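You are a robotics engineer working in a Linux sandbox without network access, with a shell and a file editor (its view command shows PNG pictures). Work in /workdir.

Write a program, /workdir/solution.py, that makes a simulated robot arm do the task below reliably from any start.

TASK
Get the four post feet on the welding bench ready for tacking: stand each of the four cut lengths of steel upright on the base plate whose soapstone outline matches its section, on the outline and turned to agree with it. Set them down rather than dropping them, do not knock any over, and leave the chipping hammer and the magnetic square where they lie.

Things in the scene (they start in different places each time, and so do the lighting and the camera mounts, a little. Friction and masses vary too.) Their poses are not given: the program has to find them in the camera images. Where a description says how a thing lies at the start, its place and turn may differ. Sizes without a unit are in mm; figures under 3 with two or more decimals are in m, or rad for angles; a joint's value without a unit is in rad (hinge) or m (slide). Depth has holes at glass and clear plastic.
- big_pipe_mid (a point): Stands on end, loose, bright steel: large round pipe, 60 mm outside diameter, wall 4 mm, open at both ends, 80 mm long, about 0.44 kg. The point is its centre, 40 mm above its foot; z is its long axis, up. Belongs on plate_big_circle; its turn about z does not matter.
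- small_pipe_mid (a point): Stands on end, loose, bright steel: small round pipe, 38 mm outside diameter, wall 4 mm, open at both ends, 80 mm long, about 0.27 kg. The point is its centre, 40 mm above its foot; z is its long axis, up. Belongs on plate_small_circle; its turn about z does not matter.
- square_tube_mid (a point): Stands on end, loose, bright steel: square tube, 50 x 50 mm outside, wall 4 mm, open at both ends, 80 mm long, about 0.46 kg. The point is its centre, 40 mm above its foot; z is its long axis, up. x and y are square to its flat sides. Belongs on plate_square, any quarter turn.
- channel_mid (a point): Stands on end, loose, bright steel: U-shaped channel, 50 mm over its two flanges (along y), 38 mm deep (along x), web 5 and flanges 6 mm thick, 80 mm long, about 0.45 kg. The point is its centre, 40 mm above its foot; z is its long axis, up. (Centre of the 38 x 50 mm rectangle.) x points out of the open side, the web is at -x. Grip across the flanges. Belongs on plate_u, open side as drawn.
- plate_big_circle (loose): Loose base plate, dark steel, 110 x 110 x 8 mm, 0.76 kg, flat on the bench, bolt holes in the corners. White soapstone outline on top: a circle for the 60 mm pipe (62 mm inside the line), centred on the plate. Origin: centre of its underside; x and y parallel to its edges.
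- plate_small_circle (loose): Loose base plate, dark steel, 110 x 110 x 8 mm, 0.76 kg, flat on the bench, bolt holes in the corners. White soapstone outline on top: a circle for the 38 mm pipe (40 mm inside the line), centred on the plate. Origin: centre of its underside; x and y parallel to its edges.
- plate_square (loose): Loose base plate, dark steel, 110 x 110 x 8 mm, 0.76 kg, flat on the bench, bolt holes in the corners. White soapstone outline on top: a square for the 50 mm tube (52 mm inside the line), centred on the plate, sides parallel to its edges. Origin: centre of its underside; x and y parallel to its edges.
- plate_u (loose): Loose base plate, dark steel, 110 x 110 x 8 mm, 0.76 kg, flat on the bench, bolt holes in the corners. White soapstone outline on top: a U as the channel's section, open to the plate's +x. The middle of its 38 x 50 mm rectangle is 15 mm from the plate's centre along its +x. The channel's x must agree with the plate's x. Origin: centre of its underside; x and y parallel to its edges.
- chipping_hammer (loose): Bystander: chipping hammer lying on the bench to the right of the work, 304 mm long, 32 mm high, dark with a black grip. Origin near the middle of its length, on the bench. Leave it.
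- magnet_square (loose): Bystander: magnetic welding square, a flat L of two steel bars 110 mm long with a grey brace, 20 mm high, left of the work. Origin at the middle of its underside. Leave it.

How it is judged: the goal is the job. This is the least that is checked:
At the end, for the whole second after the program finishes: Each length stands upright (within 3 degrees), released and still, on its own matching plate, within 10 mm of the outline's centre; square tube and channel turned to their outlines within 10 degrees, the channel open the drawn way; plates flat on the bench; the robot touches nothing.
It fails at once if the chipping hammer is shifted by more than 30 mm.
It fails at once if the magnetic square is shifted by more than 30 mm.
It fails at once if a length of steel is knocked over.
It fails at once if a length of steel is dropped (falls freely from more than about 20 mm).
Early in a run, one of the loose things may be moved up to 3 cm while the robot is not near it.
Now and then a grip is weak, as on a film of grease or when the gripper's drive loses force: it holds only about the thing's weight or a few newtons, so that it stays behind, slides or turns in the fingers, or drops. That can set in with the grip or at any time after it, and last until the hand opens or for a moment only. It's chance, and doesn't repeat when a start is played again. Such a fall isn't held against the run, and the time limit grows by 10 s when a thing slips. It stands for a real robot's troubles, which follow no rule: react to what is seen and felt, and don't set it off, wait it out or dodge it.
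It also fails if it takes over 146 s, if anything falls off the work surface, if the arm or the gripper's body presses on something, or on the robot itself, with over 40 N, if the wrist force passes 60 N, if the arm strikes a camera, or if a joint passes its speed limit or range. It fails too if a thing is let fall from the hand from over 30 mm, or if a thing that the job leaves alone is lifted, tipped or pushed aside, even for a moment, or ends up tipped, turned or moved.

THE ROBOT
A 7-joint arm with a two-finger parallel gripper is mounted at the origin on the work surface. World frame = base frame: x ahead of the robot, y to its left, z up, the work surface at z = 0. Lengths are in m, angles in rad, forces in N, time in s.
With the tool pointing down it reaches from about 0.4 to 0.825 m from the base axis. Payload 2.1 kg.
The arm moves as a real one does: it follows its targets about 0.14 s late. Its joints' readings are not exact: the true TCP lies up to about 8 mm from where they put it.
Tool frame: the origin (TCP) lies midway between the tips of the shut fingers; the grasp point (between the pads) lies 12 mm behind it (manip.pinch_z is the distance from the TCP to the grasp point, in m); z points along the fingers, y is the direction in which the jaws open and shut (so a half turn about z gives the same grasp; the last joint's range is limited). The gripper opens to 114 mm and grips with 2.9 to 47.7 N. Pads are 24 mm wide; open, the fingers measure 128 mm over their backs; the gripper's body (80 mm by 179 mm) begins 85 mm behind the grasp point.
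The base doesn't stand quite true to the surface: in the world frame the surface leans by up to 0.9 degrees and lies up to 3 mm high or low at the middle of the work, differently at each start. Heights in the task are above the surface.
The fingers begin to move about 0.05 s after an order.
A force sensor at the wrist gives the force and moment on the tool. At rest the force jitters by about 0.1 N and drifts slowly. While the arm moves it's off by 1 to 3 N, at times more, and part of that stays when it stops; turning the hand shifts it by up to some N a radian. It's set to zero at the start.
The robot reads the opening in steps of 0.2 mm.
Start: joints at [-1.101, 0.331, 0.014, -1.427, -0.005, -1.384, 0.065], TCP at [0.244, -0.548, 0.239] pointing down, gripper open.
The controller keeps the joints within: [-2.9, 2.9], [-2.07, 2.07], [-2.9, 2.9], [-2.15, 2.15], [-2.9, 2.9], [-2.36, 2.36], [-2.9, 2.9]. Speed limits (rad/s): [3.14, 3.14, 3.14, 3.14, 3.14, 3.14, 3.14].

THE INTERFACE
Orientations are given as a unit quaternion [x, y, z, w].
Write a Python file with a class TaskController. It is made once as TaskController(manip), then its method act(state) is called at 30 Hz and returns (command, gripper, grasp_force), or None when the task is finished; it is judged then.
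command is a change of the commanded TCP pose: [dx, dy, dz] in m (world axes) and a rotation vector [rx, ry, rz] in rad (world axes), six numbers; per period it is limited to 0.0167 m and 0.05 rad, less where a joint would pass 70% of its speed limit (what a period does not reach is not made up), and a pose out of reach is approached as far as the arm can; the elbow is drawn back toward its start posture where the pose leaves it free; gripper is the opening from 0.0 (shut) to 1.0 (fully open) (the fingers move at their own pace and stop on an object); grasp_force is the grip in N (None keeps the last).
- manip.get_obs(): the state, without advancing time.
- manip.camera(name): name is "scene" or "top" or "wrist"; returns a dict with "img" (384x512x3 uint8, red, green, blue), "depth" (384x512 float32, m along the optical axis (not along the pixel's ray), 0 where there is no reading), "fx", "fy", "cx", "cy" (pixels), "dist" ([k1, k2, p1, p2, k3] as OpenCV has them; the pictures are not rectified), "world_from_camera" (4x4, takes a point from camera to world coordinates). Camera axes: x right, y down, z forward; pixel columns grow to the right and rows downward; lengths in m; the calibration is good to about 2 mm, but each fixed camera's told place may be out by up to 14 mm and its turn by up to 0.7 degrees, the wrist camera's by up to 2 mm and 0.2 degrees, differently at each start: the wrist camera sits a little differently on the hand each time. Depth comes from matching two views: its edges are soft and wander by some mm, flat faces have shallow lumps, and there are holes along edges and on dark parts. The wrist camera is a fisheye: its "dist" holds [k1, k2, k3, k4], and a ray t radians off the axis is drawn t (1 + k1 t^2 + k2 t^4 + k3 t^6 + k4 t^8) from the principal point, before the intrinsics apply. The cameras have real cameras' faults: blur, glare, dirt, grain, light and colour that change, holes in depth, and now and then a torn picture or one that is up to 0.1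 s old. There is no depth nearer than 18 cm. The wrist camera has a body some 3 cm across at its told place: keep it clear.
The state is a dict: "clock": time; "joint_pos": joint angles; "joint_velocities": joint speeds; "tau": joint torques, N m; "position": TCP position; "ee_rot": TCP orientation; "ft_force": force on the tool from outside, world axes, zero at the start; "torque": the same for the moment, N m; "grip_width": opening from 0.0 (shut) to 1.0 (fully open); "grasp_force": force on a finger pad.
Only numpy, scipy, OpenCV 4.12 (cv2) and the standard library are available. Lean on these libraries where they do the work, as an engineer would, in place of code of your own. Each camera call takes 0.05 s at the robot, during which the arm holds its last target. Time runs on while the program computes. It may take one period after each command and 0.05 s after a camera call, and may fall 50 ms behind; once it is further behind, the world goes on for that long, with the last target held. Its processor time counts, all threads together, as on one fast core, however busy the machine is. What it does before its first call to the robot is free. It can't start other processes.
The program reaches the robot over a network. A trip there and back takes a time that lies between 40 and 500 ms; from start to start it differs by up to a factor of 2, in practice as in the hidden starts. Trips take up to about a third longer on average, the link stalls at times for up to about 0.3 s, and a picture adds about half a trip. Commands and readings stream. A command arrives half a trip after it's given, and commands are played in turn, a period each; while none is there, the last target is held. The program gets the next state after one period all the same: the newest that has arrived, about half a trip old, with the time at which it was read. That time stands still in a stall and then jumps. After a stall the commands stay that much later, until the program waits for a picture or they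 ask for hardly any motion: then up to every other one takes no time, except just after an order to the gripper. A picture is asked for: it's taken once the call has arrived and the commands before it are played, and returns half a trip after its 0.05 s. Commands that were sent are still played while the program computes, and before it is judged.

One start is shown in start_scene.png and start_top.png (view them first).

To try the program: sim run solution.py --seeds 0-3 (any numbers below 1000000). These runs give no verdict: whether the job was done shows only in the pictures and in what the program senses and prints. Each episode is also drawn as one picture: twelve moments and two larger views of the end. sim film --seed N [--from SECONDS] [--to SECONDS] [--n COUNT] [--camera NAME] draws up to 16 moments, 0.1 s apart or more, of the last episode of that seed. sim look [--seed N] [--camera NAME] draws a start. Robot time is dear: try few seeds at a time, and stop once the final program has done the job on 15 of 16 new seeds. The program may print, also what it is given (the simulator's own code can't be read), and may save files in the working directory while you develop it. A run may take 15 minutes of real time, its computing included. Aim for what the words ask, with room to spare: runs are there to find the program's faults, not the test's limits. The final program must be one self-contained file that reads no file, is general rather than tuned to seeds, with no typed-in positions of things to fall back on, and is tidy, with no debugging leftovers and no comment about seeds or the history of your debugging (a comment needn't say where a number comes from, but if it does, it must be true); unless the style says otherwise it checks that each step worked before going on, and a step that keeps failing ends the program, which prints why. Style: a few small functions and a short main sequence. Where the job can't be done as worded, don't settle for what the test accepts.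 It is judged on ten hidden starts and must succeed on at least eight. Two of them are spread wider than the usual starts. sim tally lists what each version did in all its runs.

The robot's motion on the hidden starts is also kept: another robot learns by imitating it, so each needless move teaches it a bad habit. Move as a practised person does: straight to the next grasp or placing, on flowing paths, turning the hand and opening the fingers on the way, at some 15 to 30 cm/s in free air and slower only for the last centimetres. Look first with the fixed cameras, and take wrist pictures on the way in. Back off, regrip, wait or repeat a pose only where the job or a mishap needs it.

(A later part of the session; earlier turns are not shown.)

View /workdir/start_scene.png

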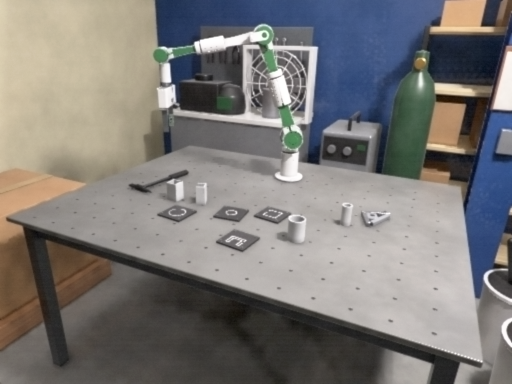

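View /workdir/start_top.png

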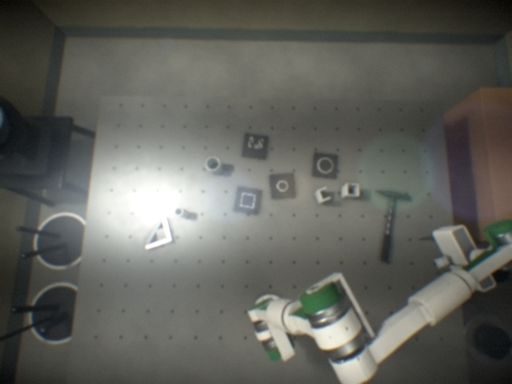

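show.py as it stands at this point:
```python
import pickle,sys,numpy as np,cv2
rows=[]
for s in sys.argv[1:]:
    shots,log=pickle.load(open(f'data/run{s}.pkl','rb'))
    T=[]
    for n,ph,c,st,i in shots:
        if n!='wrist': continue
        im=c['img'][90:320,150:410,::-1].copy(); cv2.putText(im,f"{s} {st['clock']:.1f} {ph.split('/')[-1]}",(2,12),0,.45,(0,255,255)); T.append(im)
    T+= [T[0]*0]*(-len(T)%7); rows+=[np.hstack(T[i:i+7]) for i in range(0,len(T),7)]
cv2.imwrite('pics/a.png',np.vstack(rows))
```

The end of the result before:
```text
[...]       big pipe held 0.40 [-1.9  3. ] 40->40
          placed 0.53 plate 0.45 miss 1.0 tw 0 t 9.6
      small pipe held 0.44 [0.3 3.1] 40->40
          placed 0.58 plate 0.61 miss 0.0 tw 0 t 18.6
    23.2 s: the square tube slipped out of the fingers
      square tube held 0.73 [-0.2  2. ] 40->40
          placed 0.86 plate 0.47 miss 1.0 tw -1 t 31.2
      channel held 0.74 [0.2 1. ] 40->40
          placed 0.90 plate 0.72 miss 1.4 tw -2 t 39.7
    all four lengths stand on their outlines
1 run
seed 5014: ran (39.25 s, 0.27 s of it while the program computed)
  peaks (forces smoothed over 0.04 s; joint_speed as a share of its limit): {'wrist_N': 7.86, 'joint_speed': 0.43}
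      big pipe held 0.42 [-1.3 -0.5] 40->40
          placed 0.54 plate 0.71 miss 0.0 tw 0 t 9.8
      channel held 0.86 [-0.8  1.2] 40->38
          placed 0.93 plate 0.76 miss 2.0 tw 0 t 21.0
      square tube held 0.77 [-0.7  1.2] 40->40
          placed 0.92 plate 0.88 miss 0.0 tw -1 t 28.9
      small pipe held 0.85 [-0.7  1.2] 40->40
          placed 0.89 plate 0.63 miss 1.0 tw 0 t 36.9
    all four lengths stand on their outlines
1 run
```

```bash
cd /workdir; python3 - <<'E'
import pickle,numpy as np
np.set_printoptions(precision=1,suppress=True,linewidth=190)
shots,log=pickle.load(open(f'/workdir/data/run5013.pkl','rb'))
F=np.array([np.linalg.norm(l[1]['ft_force']) for l in log]); i=F.argmax()
for l in log[i-22:i+14:2]:
    s=l[1]; print(round(s['clock'],2),l[0][12:],round(s['grip_width']*114,1),round(s['grasp_force'],1),s['ft_force'],s['position']*1e3,l[2][:3]*1e3,round(l[4][2]*1e3,1))
E
python3 show.py 5013
```

View /workdir/pics/a.png

```text
17.48 set_down/wait/step 36.4 13.0 [-0.1  0.7  8.8] [ 455.7 -194.4   56.5] [ 455.8 -194.1   51.6] 45.9
17.55 set_down/wait/step 36.4 13.0 [-1.5  1.6 14.6] [ 455.7 -194.4   56.5] [ 455.8 -194.1   51.6] 45.9
17.62 set_down/wait/step 36.4 13.0 [-2.7  2.1 17.7] [ 455.7 -194.4   56.5] [ 455.8 -194.1   51.6] 45.9
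17.68 set_down/wait/step 36.4 13.0 [-3.1  2.6 19.5] [ 455.7 -194.4   56.5] [ 455.8 -194.1   51.6] 45.9
17.75 set_down/wait/step 36.4 13.0 [-3.5  2.7 20. ] [ 455.7 -194.5   56.4] [ 455.8 -194.1   51.6] 45.9
17.82 set_down/wait/step 36.4 13.0 [-4.   2.7 20.7] [ 455.7 -194.5   56.4] [ 455.8 -194.1   51.6] 45.9
17.88 set_down/wait/step 36.4 13.0 [-4.1  3.  21.2] [ 455.7 -194.5   56.4] [ 455.8 -194.1   51.6] 45.9
17.95 set_down/wait/step 36.4 13.0 [-4.3  2.9 21.8] [ 455.7 -194.5   56.4] [ 455.8 -194.1   51.6] 45.9
18.02 release/release/look/wait/step 36.4 13.0 [-4.4  3.  22.4] [ 455.8 -194.5   56.4] [ 455.8 -194.1   51.6] 45.9
18.08 release/release/look/wait/step 36.4 13.0 [-4.5  2.9 22.9] [ 455.8 -194.5   56.4] [ 455.8 -194.1   51.6] 45.9
18.15 release/release/look/wait/step 36.4 13.0 [-4.6  3.1 23.4] [ 455.8 -194.5   56.4] [ 455.8 -194.1   51.6] 45.9
18.22 release/release/look/wait/step 36.4 13.0 [-4.6  3.2 23.8] [ 455.8 -194.5   56.4] [ 455.8 -194.1   51.6] 45.9
18.28 approach 41.0 0.0 [-0.4 -0.  -0.1] [ 457.6 -195.4   53.2] [ 456.1 -194.3   51.5] 46.0
18.67 approach 61.9 0.0 [ 0.4 -0.1  0. ] [ 456.7 -194.4   51.2] [ 456.1 -194.3   52.4] 46.9
18.74 approach 62.1 0.0 [ 0.4  0.1 -0. ] [ 456.5 -194.4   51.2] [ 456.  -194.3   55.5] 50.0
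18.81 approach 62.1 0.0 [ 0.4  0.1 -0. ] [ 456.3 -194.4   51.2] [ 455.9 -194.3   61.8] 56.3
18.88 approach 62.1 0.0 [ 0.6  0.1 -0.1] [ 456.1 -194.4   51.2] [ 455.7 -194.3   71.6] 66.1
18.94 approach 62.1 0.0 [0.4 0.2 0.1] [ 455.7 -194.3   51.2] [ 455.4 -194.3   84.4] 78.9
```

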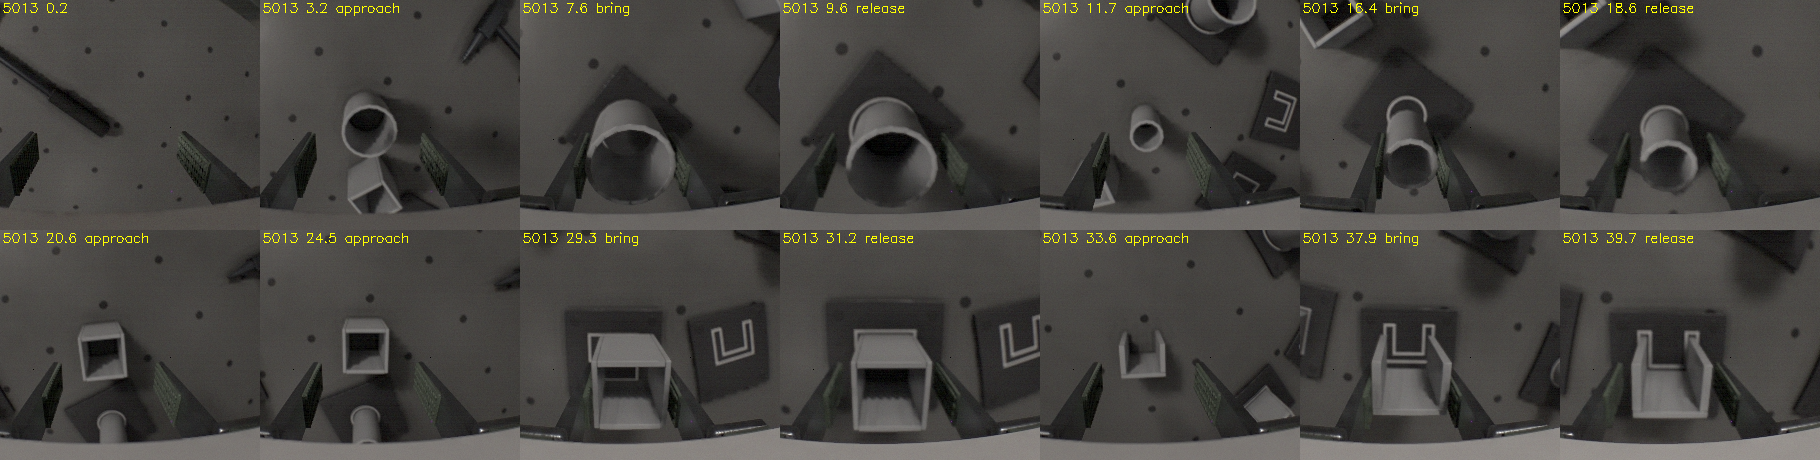

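```bash
cd /workdir; python3 -m pyflakes solution.py 2>&1 | head; awk 'length>112' solution.py; sed -n '/^class Layout/,/^# ---.*planning/p;/^# ---.*the job/,$p' solution.py
```

```text
class Layout:
    """Where the lengths and the plates are, as {kind: Fit}, and which lengths are done."""

    def __init__(self, rims, outlines):
        self.lengths = {k: rims[i][k] for k, i in assign([scores(fits) * RIM_WEIGHT for fits in rims])}
        self.plates = {k: outlines[i][k] for k, i in assign([scores(fits) for fits in outlines])}
        self.done = set()
        self.from_top = True

    def fits(self):
        return [*self.lengths.values(), *self.plates.values()]

    def spot(self, kind):
        """The centre of the outline."""
        plate = self.plates[kind]
        return plate.xy + U_OFFSET * (kind == CHANNEL) * heading(plate.yaw)

    def on_outline(self, kind):
        length = self.lengths[kind]
        twist = wrap(length.yaw - self.plates[kind].yaw, SYMMETRY[kind]) if kind in SYMMETRY else 0
        return distance(length.xy, self.spot(kind)) < TOLERANCE and abs(twist) < TURN_TOLERANCE

    def update(self, view):
        """Take in all that a wrist picture shows well. Returns the kinds of the lengths seen."""
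        before = self.fits()
        seen = self.see_lengths(view)
        for kind in KINDS:
            if kind not in self.done:
                self.see_outline(view, kind, 0.7)
        pairs = list(zip(before, self.fits()))
        shifts = [new.xy - old.xy for old, new in pairs if new is not old]
        if self.from_top and len(shifts) >= 3:        # the top camera's error is common to all things
            for old, _ in pairs:
                old.xy = old.xy + np.median(shifts, axis=0)
        self.from_top &= not shifts
        return seen

    def see_lengths(self, view):
        rims = list(find_lengths(view, 0.072))
        merit = np.array([self.merit(view, k, fits) for fits in rims for k in KINDS]).reshape(-1, len(KINDS))
        seen = {kind: rims[i][kind] for kind, i in assign(merit) if merit[i, KINDS.index(kind)] > 0}
        for kind, fit in seen.items():
            other = self.nearest(fit.xy)
            if other not in seen and distance(fit.xy, self.lengths[other].xy) < 0.04:     # two were mixed up
                self.lengths[other] = self.lengths[kind]
            if distance(fit.xy, self.lengths[kind].xy) > 3 * TOLERANCE:
                self.done.discard(kind)
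            self.lengths[kind] = view.refine("rim", kind, fit)
        return set(seen)

    def nearest(self, xy):
        return min(KINDS, key=lambda kind: distance(xy, self.lengths[kind].xy))

    def merit(self, view, kind, fits):
        """How strongly a rim suggests this length, or 0.

        Seen aslant, the tube can pass for the channel; so only a view from above overrules the place.
        """
        fit, evidence = fits[kind], scores(fits) * RIM_WEIGHT
        own, moved = evidence[KINDS.index(kind)], distance(fit.xy, self.lengths[kind].xy)
        clear = fit.score > (0.72 if moved < 0.07 else 1.0) and own > 0.92 * evidence.max()
        expected = self.nearest(fit.xy) == kind
        from_above = distance(fit.xy, view.camera[:2, 3]) < 0.12 and fit.score > 1.1
        if clear and (expected or from_above) and stands_high(view, kind, fit):
            return own - 3 * min(moved, 0.1)
        return 0.0

    def see_outline(self, view, kind, least):
        """Measure a plate by its outline, if that scores `least`. Returns the fit of its edges."""
        edges, outlines = fit_plate(view, self.plates[kind].xy)
        drawn = KINDS[scores(outlines).argmax()]
        if outlines[drawn].score > max(least, outlines[kind].score + 0.2):    # two were mixed up
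            self.plates[kind], kind = self.plates[drawn], drawn
        if outlines[kind].score > least:
            self.plates[kind] = view.refine("outline", kind, outlines[kind])
        return edges

    def see_plate_below(self, view, kind):
        """Measure the plate under a held length, by its edges if need be. Returns whether it could."""
        plate = self.plates[kind]
        edges = self.see_outline(view, kind, 0.42)
        if self.plates[kind] is not plate:
            return True
        if edges.score > 0.6:
            edges = view.refine("plate", "dark", edges)
            plate.xy, plate.yaw = edges.xy, plate.yaw + wrap(edges.yaw - plate.yaw, np.pi / 2)
        return edges.score > 0.6


# ---------------------------------------------------------------------------------- planning
# ---------------------------------------------------------------------------------- the job

def survey(manip):
    for _ in range(TRIES):
        view = View(manip.camera("top"))
        rims, outlines = list(find_lengths(view, 0.05)), find_plates(view)
        if len(rims) == len(outlines) == len(KINDS):
            return Layout(rims, outlines)
    raise Failure(f"only {len(rims)} lengths and {len(outlines)} plates can be seen")


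def grip_place(arm, layout, kind):
    """Where and at what yaw to grip a length: over its weight, across its flats."""
    length = layout.lengths[kind]
    _, yaw, _ = choose_yaws(layout, kind, neighbours(layout, kind), arm.yaw)
    return length.xy - CHANNEL_BALANCE * (kind == CHANNEL) * heading(length.yaw), yaw


def approach(arm, layout, kind):
    """Go above a length, setting the fingers on the way, and measure it; if need be from further off."""
    for back, up in ((0, 0), (0.04, 0.03), (0.06, 0.12)):
        xy, yaw = grip_place(arm, layout, kind)
        rise = [Leg(arm.above(HOVER), corner=0.05)] if arm.place[2] < HOVER - 0.02 else []
        for command in arm.glide(*rise, Leg(arm.at(xy - back * heading(yaw), HOVER + up, yaw))):
            yield command
            if arm.place[2] > HOVER - 0.03:
                arm.open_for(kind)
        yield from arm.wait(1.0, lambda: arm.width > 0.05)        # shut fingers would hide it
        if kind in layout.update((yield from arm.look())):
            return
    raise Failure(f"the {kind} is nowhere to be seen standing")


def grip(arm, layout, kind):
    """Come down around a length and close on it. Returns the Fit of its rim relative to the hand."""
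    length = layout.lengths[kind]
    xy, yaw = grip_place(arm, layout, kind)
    yield from arm.glide(Leg(arm.at(xy, length.height + 0.025, yaw), corner=0.035),
                         Leg(arm.at(xy, length.height - BITE, yaw), speed=FAST / 2))
    arm.opening = 0
    firm = yield from arm.wait(1.6, lambda: arm.state["grasp_force"] > GRIP_FORCE / 2
                               and arm.width < WIDTH[kind] + 0.003)
    if not firm or arm.width < WIDTH[kind] - 0.004:
        arm.open_for(kind)
        yield from arm.wait(0.3)
        raise Mishap(f"the fingers did not close firmly on the {kind}")
    tips = arm.on_bench(arm.state["position"])
    ahead = (length.xy - tips[:2]) @ heading(yaw)
    return Fit(0, np.array([ahead, 0]), length.yaw - yaw, length.height - tips[2])


def lost(arm, kind):
    return arm.width < WIDTH[kind] - 0.006


def check_held(arm, layout, kind):
    if lost(arm, kind):
        layout.lengths[kind].xy = arm.on_bench(arm.state["position"])[:2]
        arm.open_for(kind)
        yield from arm.brake()
        raise Mishap(f"the {kind} slipped out of the fingers")


def over_spot(arm, layout, kind, held, foot, yaw, back=0.0):
    """The pose, near this yaw, that has the held length over its outline with its foot at a height."""
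    if kind in SYMMETRY:
        yaw += wrap(layout.plates[kind].yaw - held.yaw - yaw, SYMMETRY[kind])
    xy = layout.spot(kind) - turned(held.xy + [back, 0], yaw)
    return arm.at(xy, foot + LENGTH - held.height, yaw)


def carry(arm, layout, kind, held, back):
    """Lift the length and take it over its plate, or `back` short of there and high."""
    others = neighbours(layout, kind)
    layout.lengths[kind].yaw = held.yaw + arm.yaw
    _, _, yaw = choose_yaws(layout, kind, others, arm.yaw, gripped=True)
    foot, bow = (HIGH_CARRY, 0.0) if back else route(kind, arm.place[:2], layout.spot(kind), others)
    legs = [Leg(arm.above(foot + LENGTH - held.height), corner=0.22 * foot),
            Leg(over_spot(arm, layout, kind, held, foot, yaw, back), corner=0.02, bow=bow)]
    if not back:
        legs.append(Leg(over_spot(arm, layout, kind, held, LOW_CARRY, yaw)))
    yield from arm.glide(*legs, until=lambda: lost(arm, kind))
    yield from check_held(arm, layout, kind)


def bring(arm, layout, kind, held):
    """Get the length over its plate and measure both. Returns how it sits in the hand by then."""
    found, back = False, 0.0
    for _ in range(TRIES):
        yield from carry(arm, layout, kind, held, back)
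        view = yield from arm.look()
        yield from check_held(arm, layout, kind)
        found |= layout.see_plate_below(view, kind)
        rest = over_spot(arm, layout, kind, held, LOW_CARRY, arm.yaw) - arm.pose
        if found and np.linalg.norm(rest[:3]) < 0.045 and abs(rest[3]) < 0.4:
            return see_held(view, view.camera @ arm.camera_from_hand, kind, held)
        back = 0.0 if found else back + 0.05
    raise Failure(f"the plate for the {kind} cannot be found")


def set_down(arm, layout, kind, held):
    """Lower the length until the plate takes its weight."""
    hanging = arm.state["ft_force"][2]

    def felt(force):
        return lambda: arm.state["ft_force"][2] > hanging + force or lost(arm, kind)

    def pose(gap):
        return over_spot(arm, layout, kind, held, PLATE_TOP + gap, arm.yaw)

    descent = Leg(pose(0.008), corner=0.012), Leg(pose(-0.002), speed=SLOW)
    if (yield from arm.glide(*descent, until=felt(BUMP))):
        yield from arm.wait(0.5)
    lowest = pose(min(held.height - BITE, 0) - 0.008)
    if not ((yield from arm.wait(0.6, felt(TOUCH)))
            or (yield from arm.glide(Leg(lowest, speed=CREEP), until=felt(TOUCH)))
            or (yield from arm.wait(0.8, felt(TOUCH)))):
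        raise Failure(f"the {kind} does not come to rest on its plate")
    yield from check_held(arm, layout, kind)


def release(arm, layout, kind):
    """Let go, and see that the length stands on its outline."""
    arm.open_for(kind)
    view = yield from arm.look(settle=0.3, trust=0.3)
    if not (yield from arm.wait(2.0, lambda: arm.width > WIDTH[kind] + FINGER_GAP)):
        raise Failure("the fingers do not open")
    rim = view.match("rim", {kind: TURNS[kind]}, layout.spot(kind), PLATE_TOP + LENGTH, 0.020)[kind]
    layout.lengths[kind] = view.refine("rim", kind, rim)
    if rim.score < 0.3 or not layout.on_outline(kind):
        raise Mishap(f"the {kind} is not seen on its outline")


def hemmed_in(arm, layout, kind):
    return finger_room(kind, *grip_place(arm, layout, kind), neighbours(layout, kind)) < -0.005


def move_length(arm, layout, kind):
    """Put a length on its outline, unless a neighbour must go first."""
    for _ in range(TRIES):
        try:
            yield from approach(arm, layout, kind)
            if not layout.on_outline(kind):
                if hemmed_in(arm, layout, kind):
                    if next_kind(layout, arm.place[:2], arm.yaw) == kind:
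                        raise Failure(f"there is no room for the fingers at the {kind}")
                    return
                held = yield from grip(arm, layout, kind)
                held = yield from bring(arm, layout, kind, held)
                yield from set_down(arm, layout, kind, held)
                yield from release(arm, layout, kind)
            layout.done.add(kind)
            return
        except Mishap as mishap:
            print(f"{arm.state['clock']:.1f} s: {mishap}")
    raise Failure(f"the {kind} could not be placed in {TRIES} tries")


def job(arm):
    layout = survey(arm.manip)
    for _ in range(2 * len(KINDS)):
        yield from move_length(arm, layout, next_kind(layout, arm.place[:2], arm.yaw))
        if len(layout.done) == len(KINDS):
            yield from arm.glide(Leg(arm.above(HOVER)))
            print("all four lengths stand on their outlines")
            return
    raise Failure("not placed: " + ", ".join(kind for kind in KINDS if kind not in layout.done))


class TaskController:
    def __init__(self, manip):
        self.arm = Arm(manip)
        self.commands = job(self.arm)

    def act(self, state):
        self.arm.state = state
        try:
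            return next(self.commands, None)
        except Failure as failure:
            print(f"giving up: {failure}")
            return None
```

```bash
cd /workdir; for r in 7000-7007 7008-7015; do sim run solution.py --seeds $r | grep -v -e drawn -e printed | sed 's/(forces.*limit)//'; done; python3 - <<'E'
import cv2,glob,numpy as np
T=[]
for s in range(7000,7016):
    im=cv2.imread(glob.glob(f'pics/film_*_{s}.png')[0]); t=im[675:,:][:330]
    t=np.hstack([t[:,100:500],cv2.resize(im[675+70:675+290,600+160:600+460],(450,330),interpolation=cv2.INTER_CUBIC)]); cv2.putText(t,str(s),(5,20),0,.7,(0,255,255),2); T.append(t)
for n,i in (('a',0),('b',8)): cv2.imwrite(f'pics/{n}.png',np.vstack([np.hstack(T[j:j+2]) for j in range(i,i+8,2)]))
E
```

View /workdir/pics/a.png

View /workdir/pics/b.png

```text
seed 7000: ran (37.88 s, 0.21 s of it while the program computed)
  peaks : {'wrist_N': 12.4, 'joint_speed': 0.22}
    all four lengths stand on their outlines
seed 7001: ran (38.59 s, 0.2 s of it while the program computed)
  peaks : {'wrist_N': 11.2, 'joint_speed': 0.35}
    all four lengths stand on their outlines
seed 7002: ran (42.27 s, 0.12 s of it while the program computed)
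  peaks : {'wrist_N': 9.36, 'joint_speed': 0.44}
    6.6 s: the channel slipped out of the fingers
    all four lengths stand on their outlines
seed 7003: ran (42.07 s, 0.07 s of it while the program computed)
  peaks : {'wrist_N': 12.2, 'joint_speed': 0.51}
    22.2 s: the small pipe slipped out of the fingers
    all four lengths stand on their outlines
seed 7004: ran (39.2 s, 0.06 s of it while the program computed)
  peaks : {'wrist_N': 9.26, 'joint_speed': 0.25}
    30.2 s: the channel slipped out of the fingers
    all four lengths stand on their outlines
seed 7005: ran (40.64 s, 0.12 s of it while the program computed)
  peaks : {'wrist_N': 11.06, 'joint_speed': 0.28}
    all four lengths stand on their outlines
seed 7006: ran (39.76 s, 0.07 s of it while the program computed)
  peaks : {'wrist_N': 9.16, 'joint_speed': 0.27}
    all four lengths stand on their outlines
seed 7007: ran (49.56 s, 0.2 s of it while the program computed)
  peaks : {'wrist_N': 13.0, 'joint_speed': 0.44}
    13.9 s: the channel is not seen on its outline
    23.7 s: the square tube is not seen on its outline
    29.8 s: the small pipe slipped out of the fingers
    all four lengths stand on their outlines
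8 run
seed 7008: ran (38.75 s, 0.17 s of it while the program computed)
  peaks : {'wrist_N': 10.33, 'joint_speed': 0.51}
    all four lengths stand on their outlines
seed 7009: ran (38.71 s, 0.11 s of it while the program computed)
  peaks : {'wrist_N': 31.03, 'joint_speed': 0.34}
    all four lengths stand on their outlines
seed 7010: ran (42.33 s, 0.15 s of it while the program computed)
  peaks : {'wrist_N': 8.28, 'joint_speed': 0.31}
    32.1 s: the square tube slipped out of the fingers
    all four lengths stand on their outlines
seed 7011: ran (36.35 s, 0.14 s of it while the program computed)
  peaks : {'wrist_N': 9.48, 'joint_speed': 0.23}
    all four lengths stand on their outlines
seed 7012: ran (35.8 s, 0.05 s of it while the program computed)
  peaks : {'wrist_N': 6.79, 'joint_speed': 0.79}
    all four lengths stand on their outlines
seed 7013: ran (35.78 s, 0.07 s of it while the program computed)
  peaks : {'wrist_N': 11.64, 'joint_speed': 0.38}
    all four lengths stand on their outlines
seed 7014: ran (40.2 s, 0.13 s of it while the program computed)
  peaks : {'wrist_N': 9.51, 'joint_speed': 0.46}
    all four lengths stand on their outlines
seed 7015: ran (42.18 s, 0.08 s of it while the program computed)
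  peaks : {'wrist_N': 11.13, 'joint_speed': 0.36}
    all four lengths stand on their outlines
8 run
```

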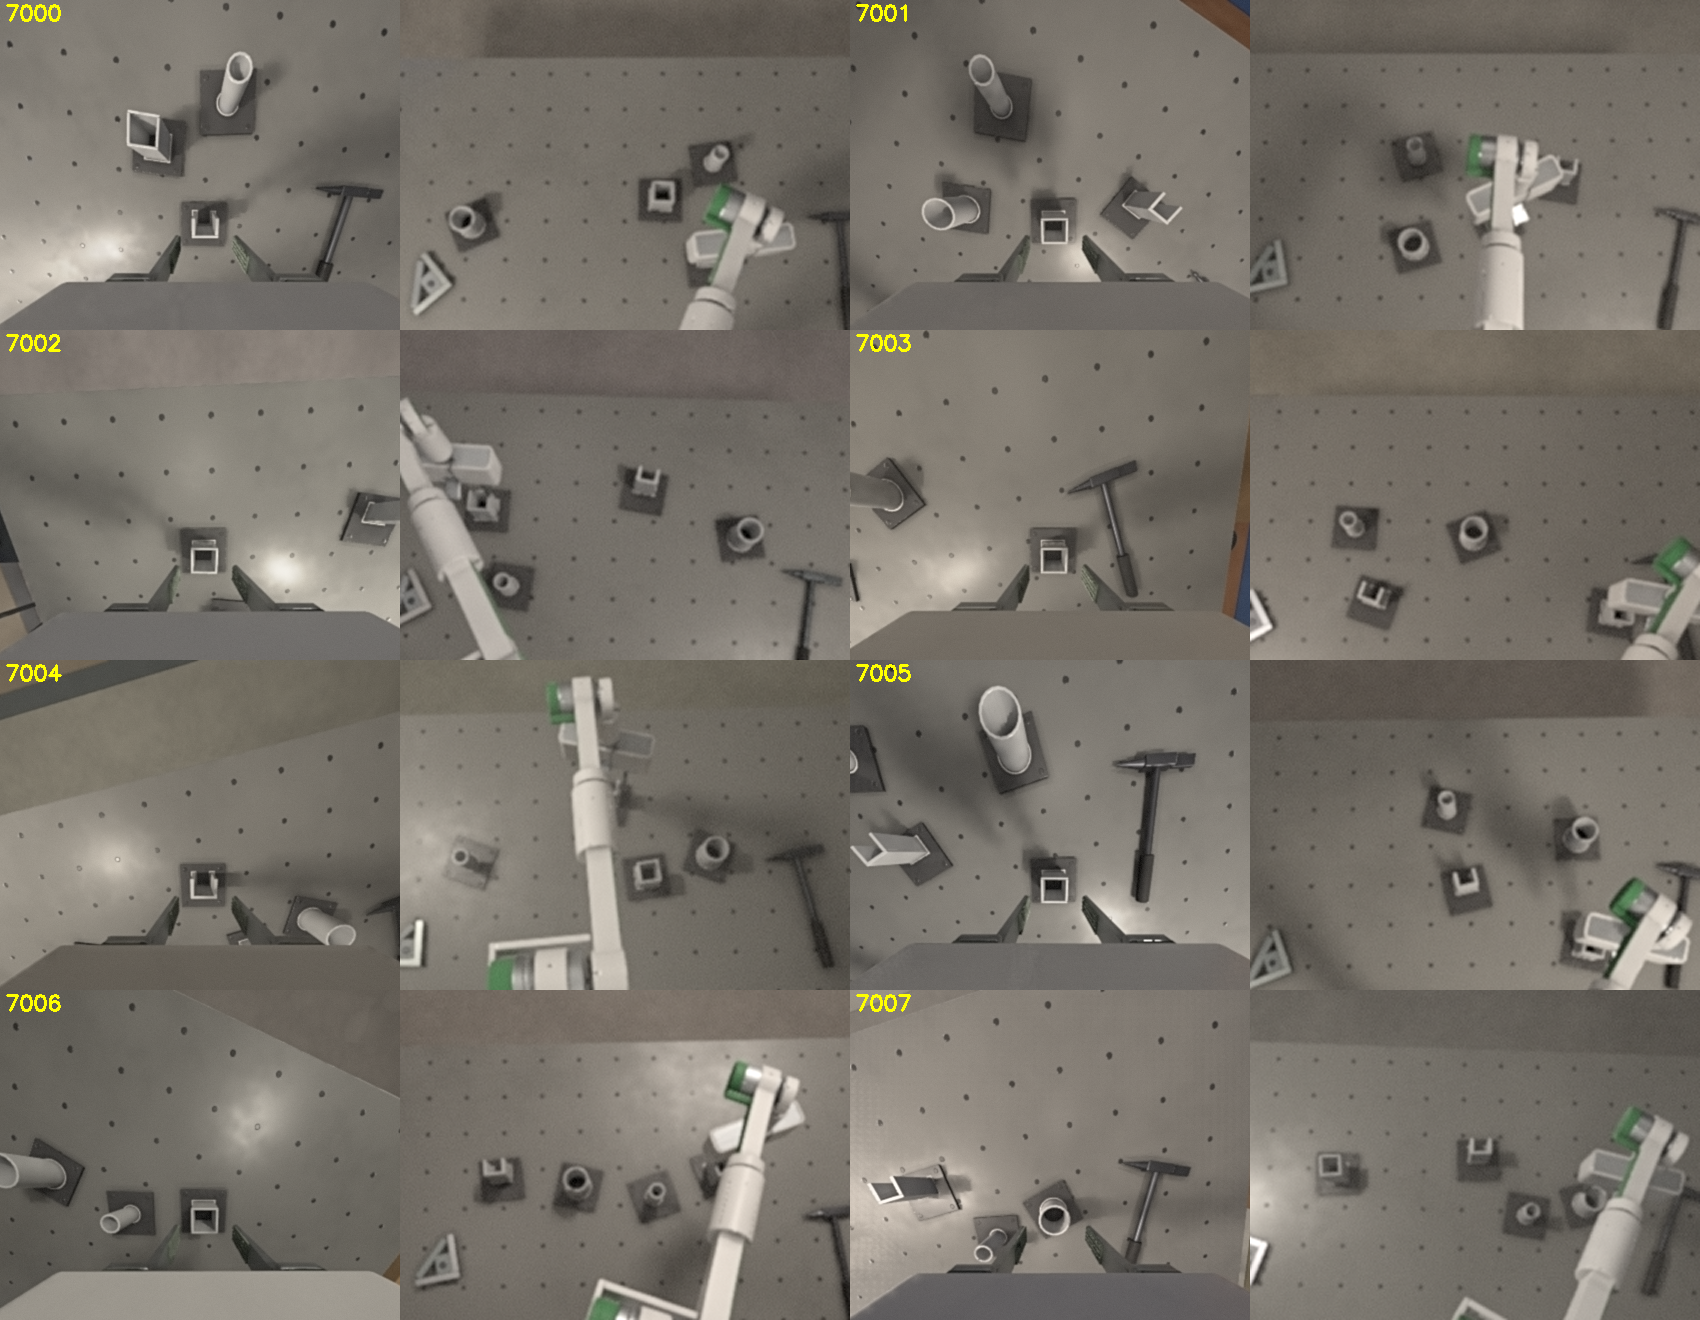

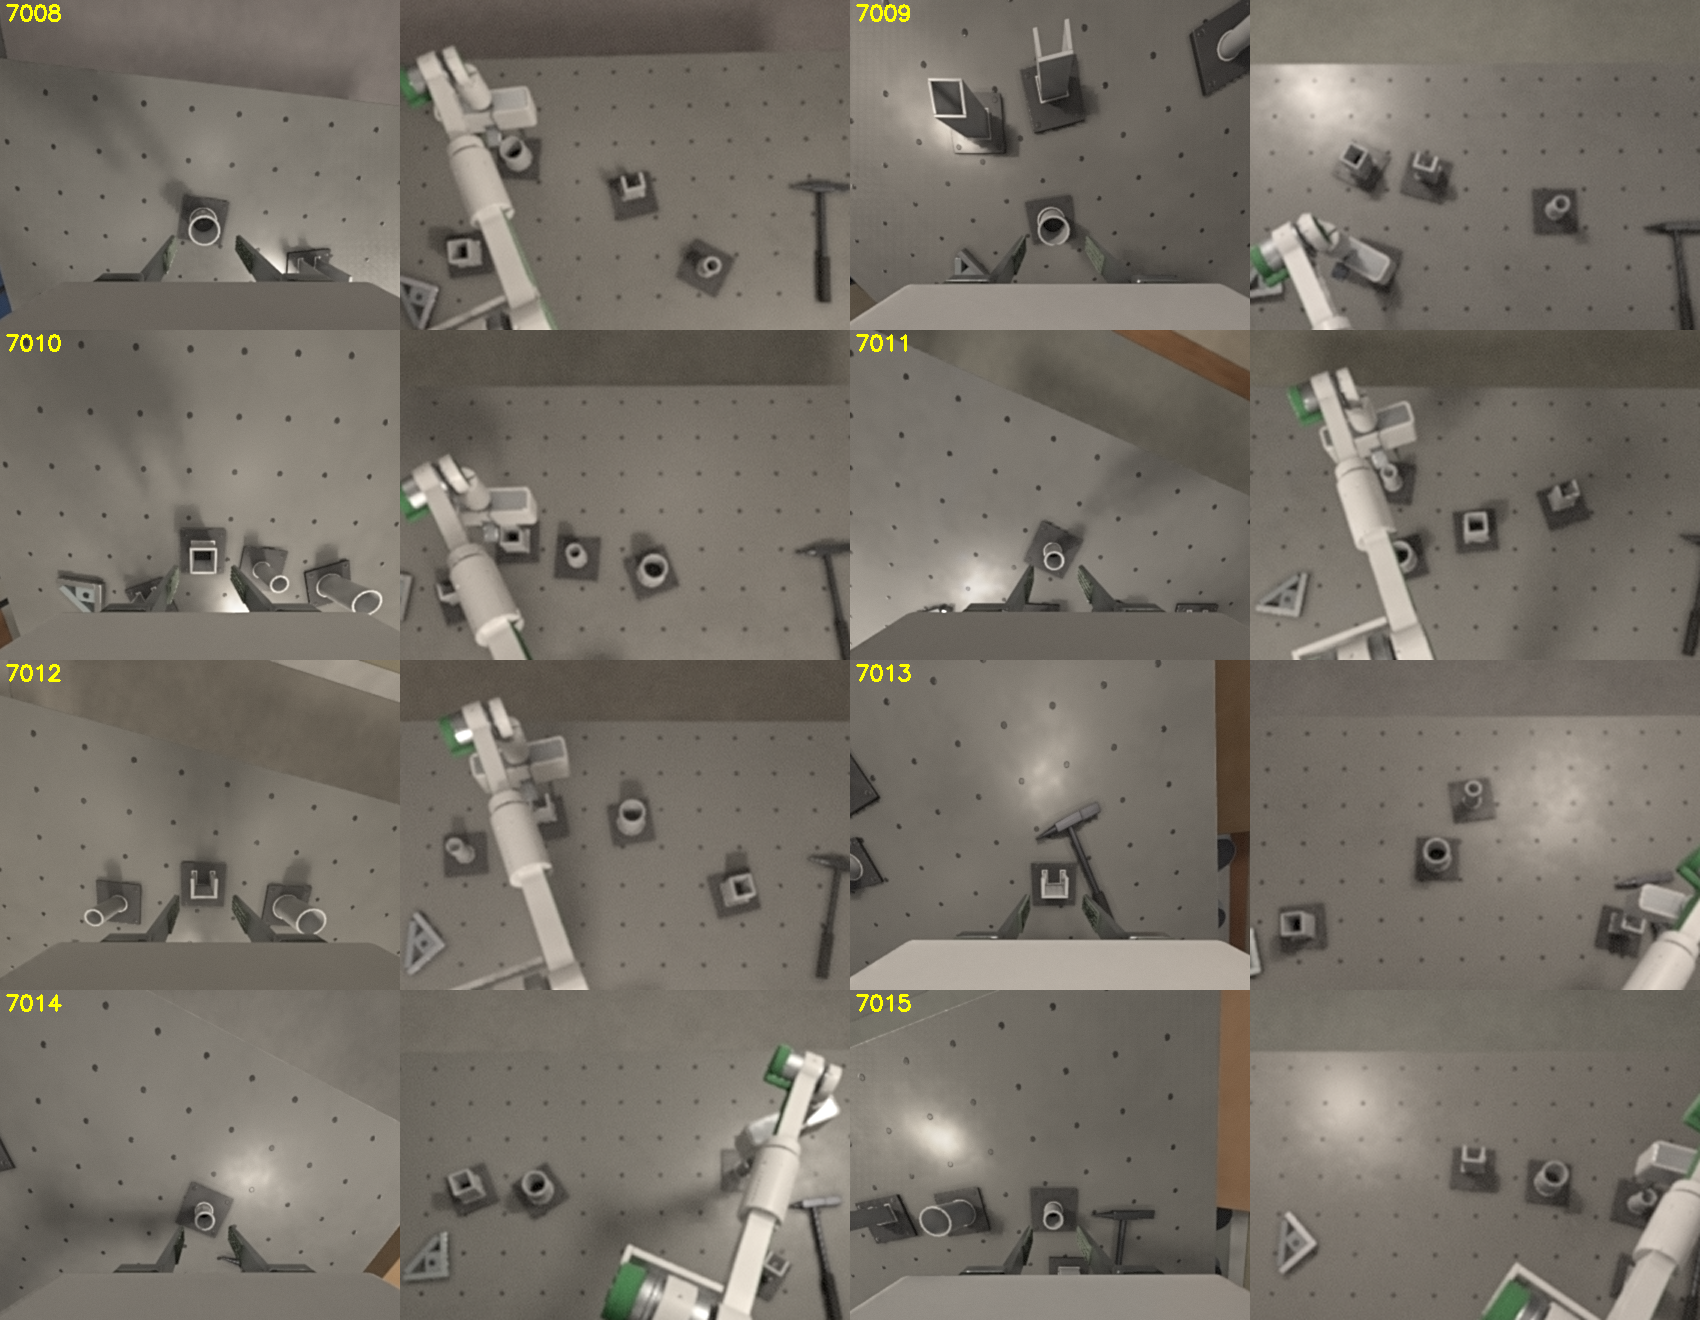

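```bash
cd /workdir; sim film --seed 7007 --from 12 --to 27 --n 16 --camera wrist; cp $(ls -t pics/part*7007* | head -1) pics/a.png; sim film --seed 7009 --from 5 --to 38 --n 16 --camera wrist; cp $(ls -t pics/part*7009* | head -1) pics/b.png; sim tally | tail -8
```

View /workdir/pics/a.png

View /workdir/pics/b.png

```text
picture: /workdir/pics/part_1_7007.png
picture: /workdir/pics/part_2_7009.png
version 8, dev.py: 3 runs, on seeds 200-202; peak wrist force 60 N, highest fall 88 mm, largest shift of a thing to be left alone 0 mm
version 9, dev.py: 3 runs, on seeds 201-203; peak wrist force 10 N, highest fall 40 mm, largest shift of a thing to be left alone 0 mm
version 10, dev.py: 2 runs, on seeds 204-205; peak wrist force 8 N, highest fall 0 mm, largest shift of a thing to be left alone 0 mm
version 11, solution.py: 16 runs, on seeds 5000-5015; peak wrist force 22 N, highest fall 0 mm, largest shift of a thing to be left alone 0 mm
version 12, dev.py: 1 runs, on seeds 5013; peak wrist force 8 N, highest fall 0 mm, largest shift of a thing to be left alone 0 mm
version 13, dev.py: 1 runs, on seeds 5013; peak wrist force 24 N, highest fall 0 mm, largest shift of a thing to be left alone 0 mm
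version 14, dev.py: 1 runs, on seeds 5014; peak wrist force 8 N, highest fall 0 mm, largest shift of a thing to be left alone 0 mm
version 15, solution.py as it stands: 16 runs, on seeds 7000-7015; peak wrist force 31 N, highest fall 0 mm, largest shift of a thing to be left alone 0 mm
```

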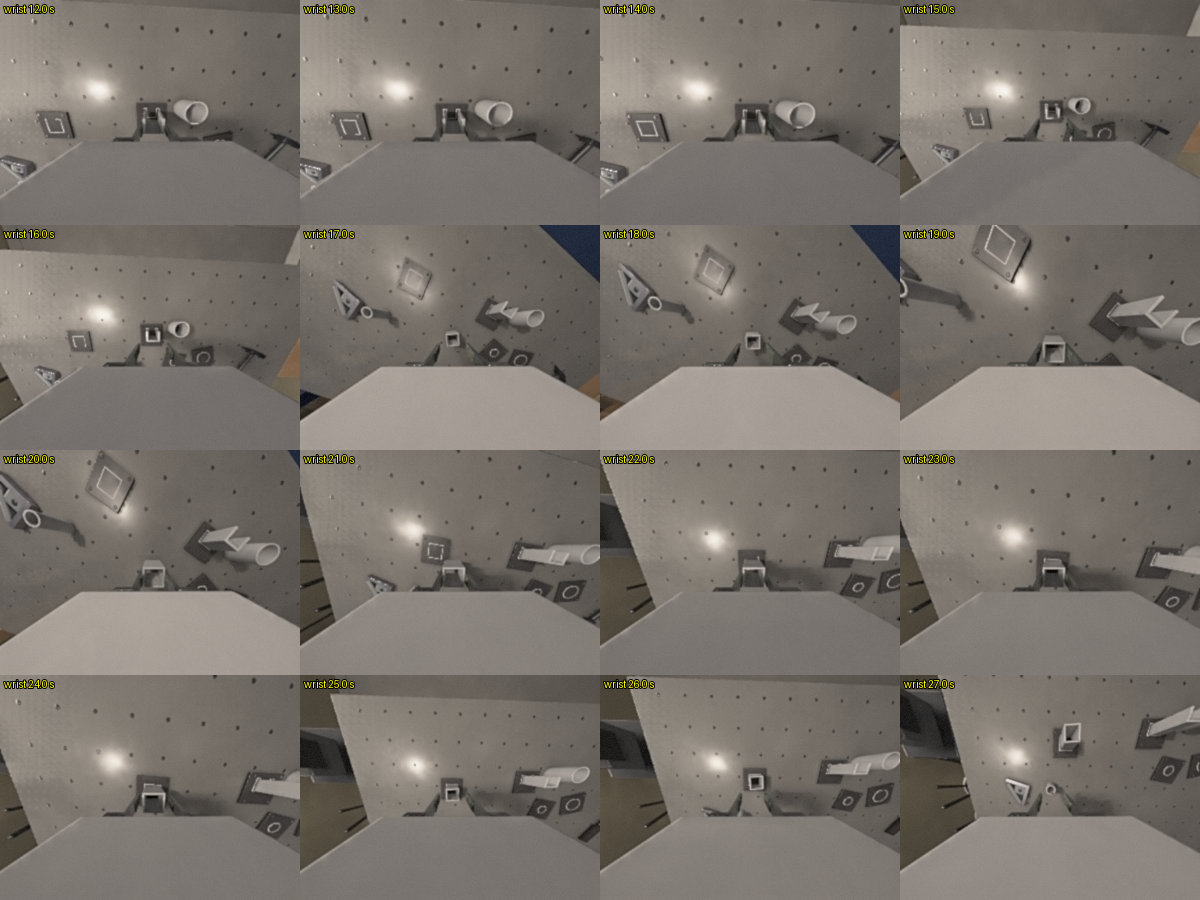

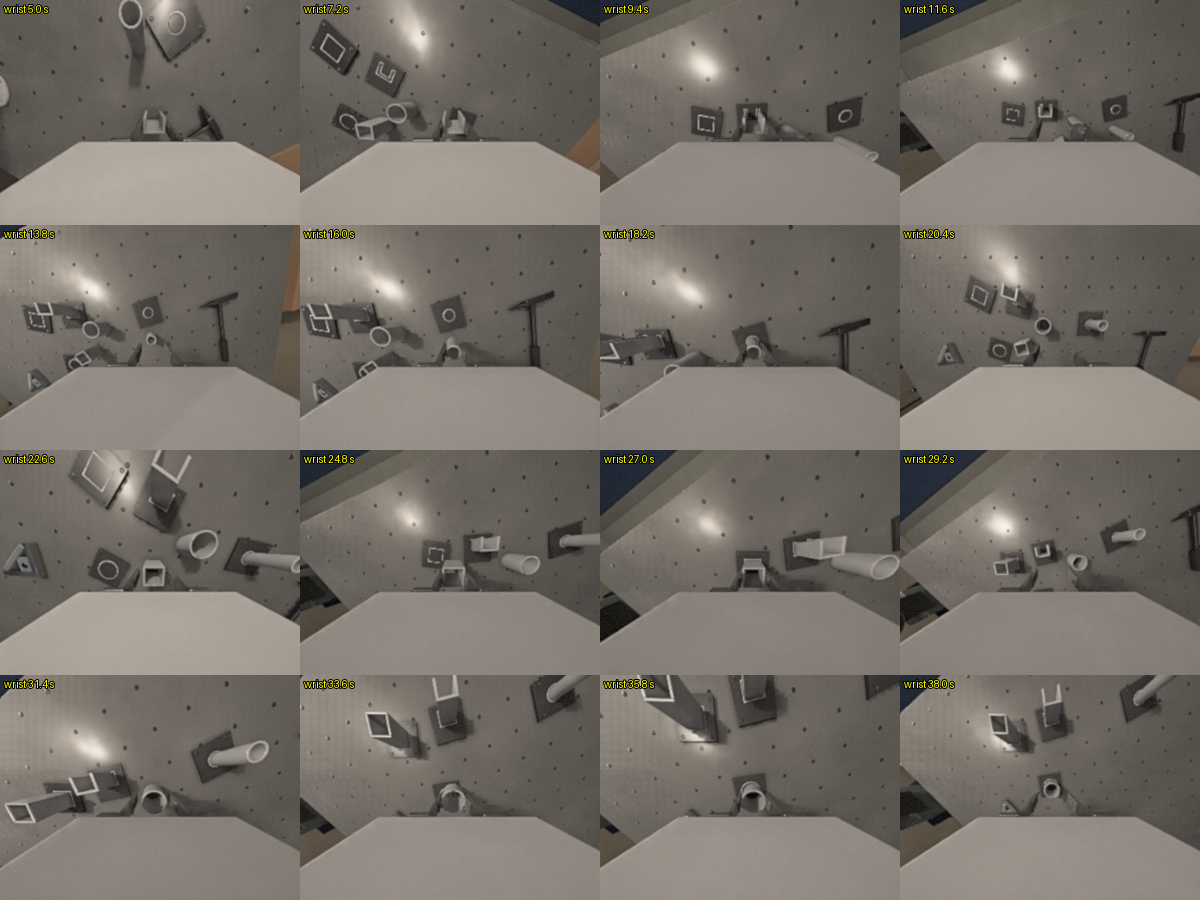

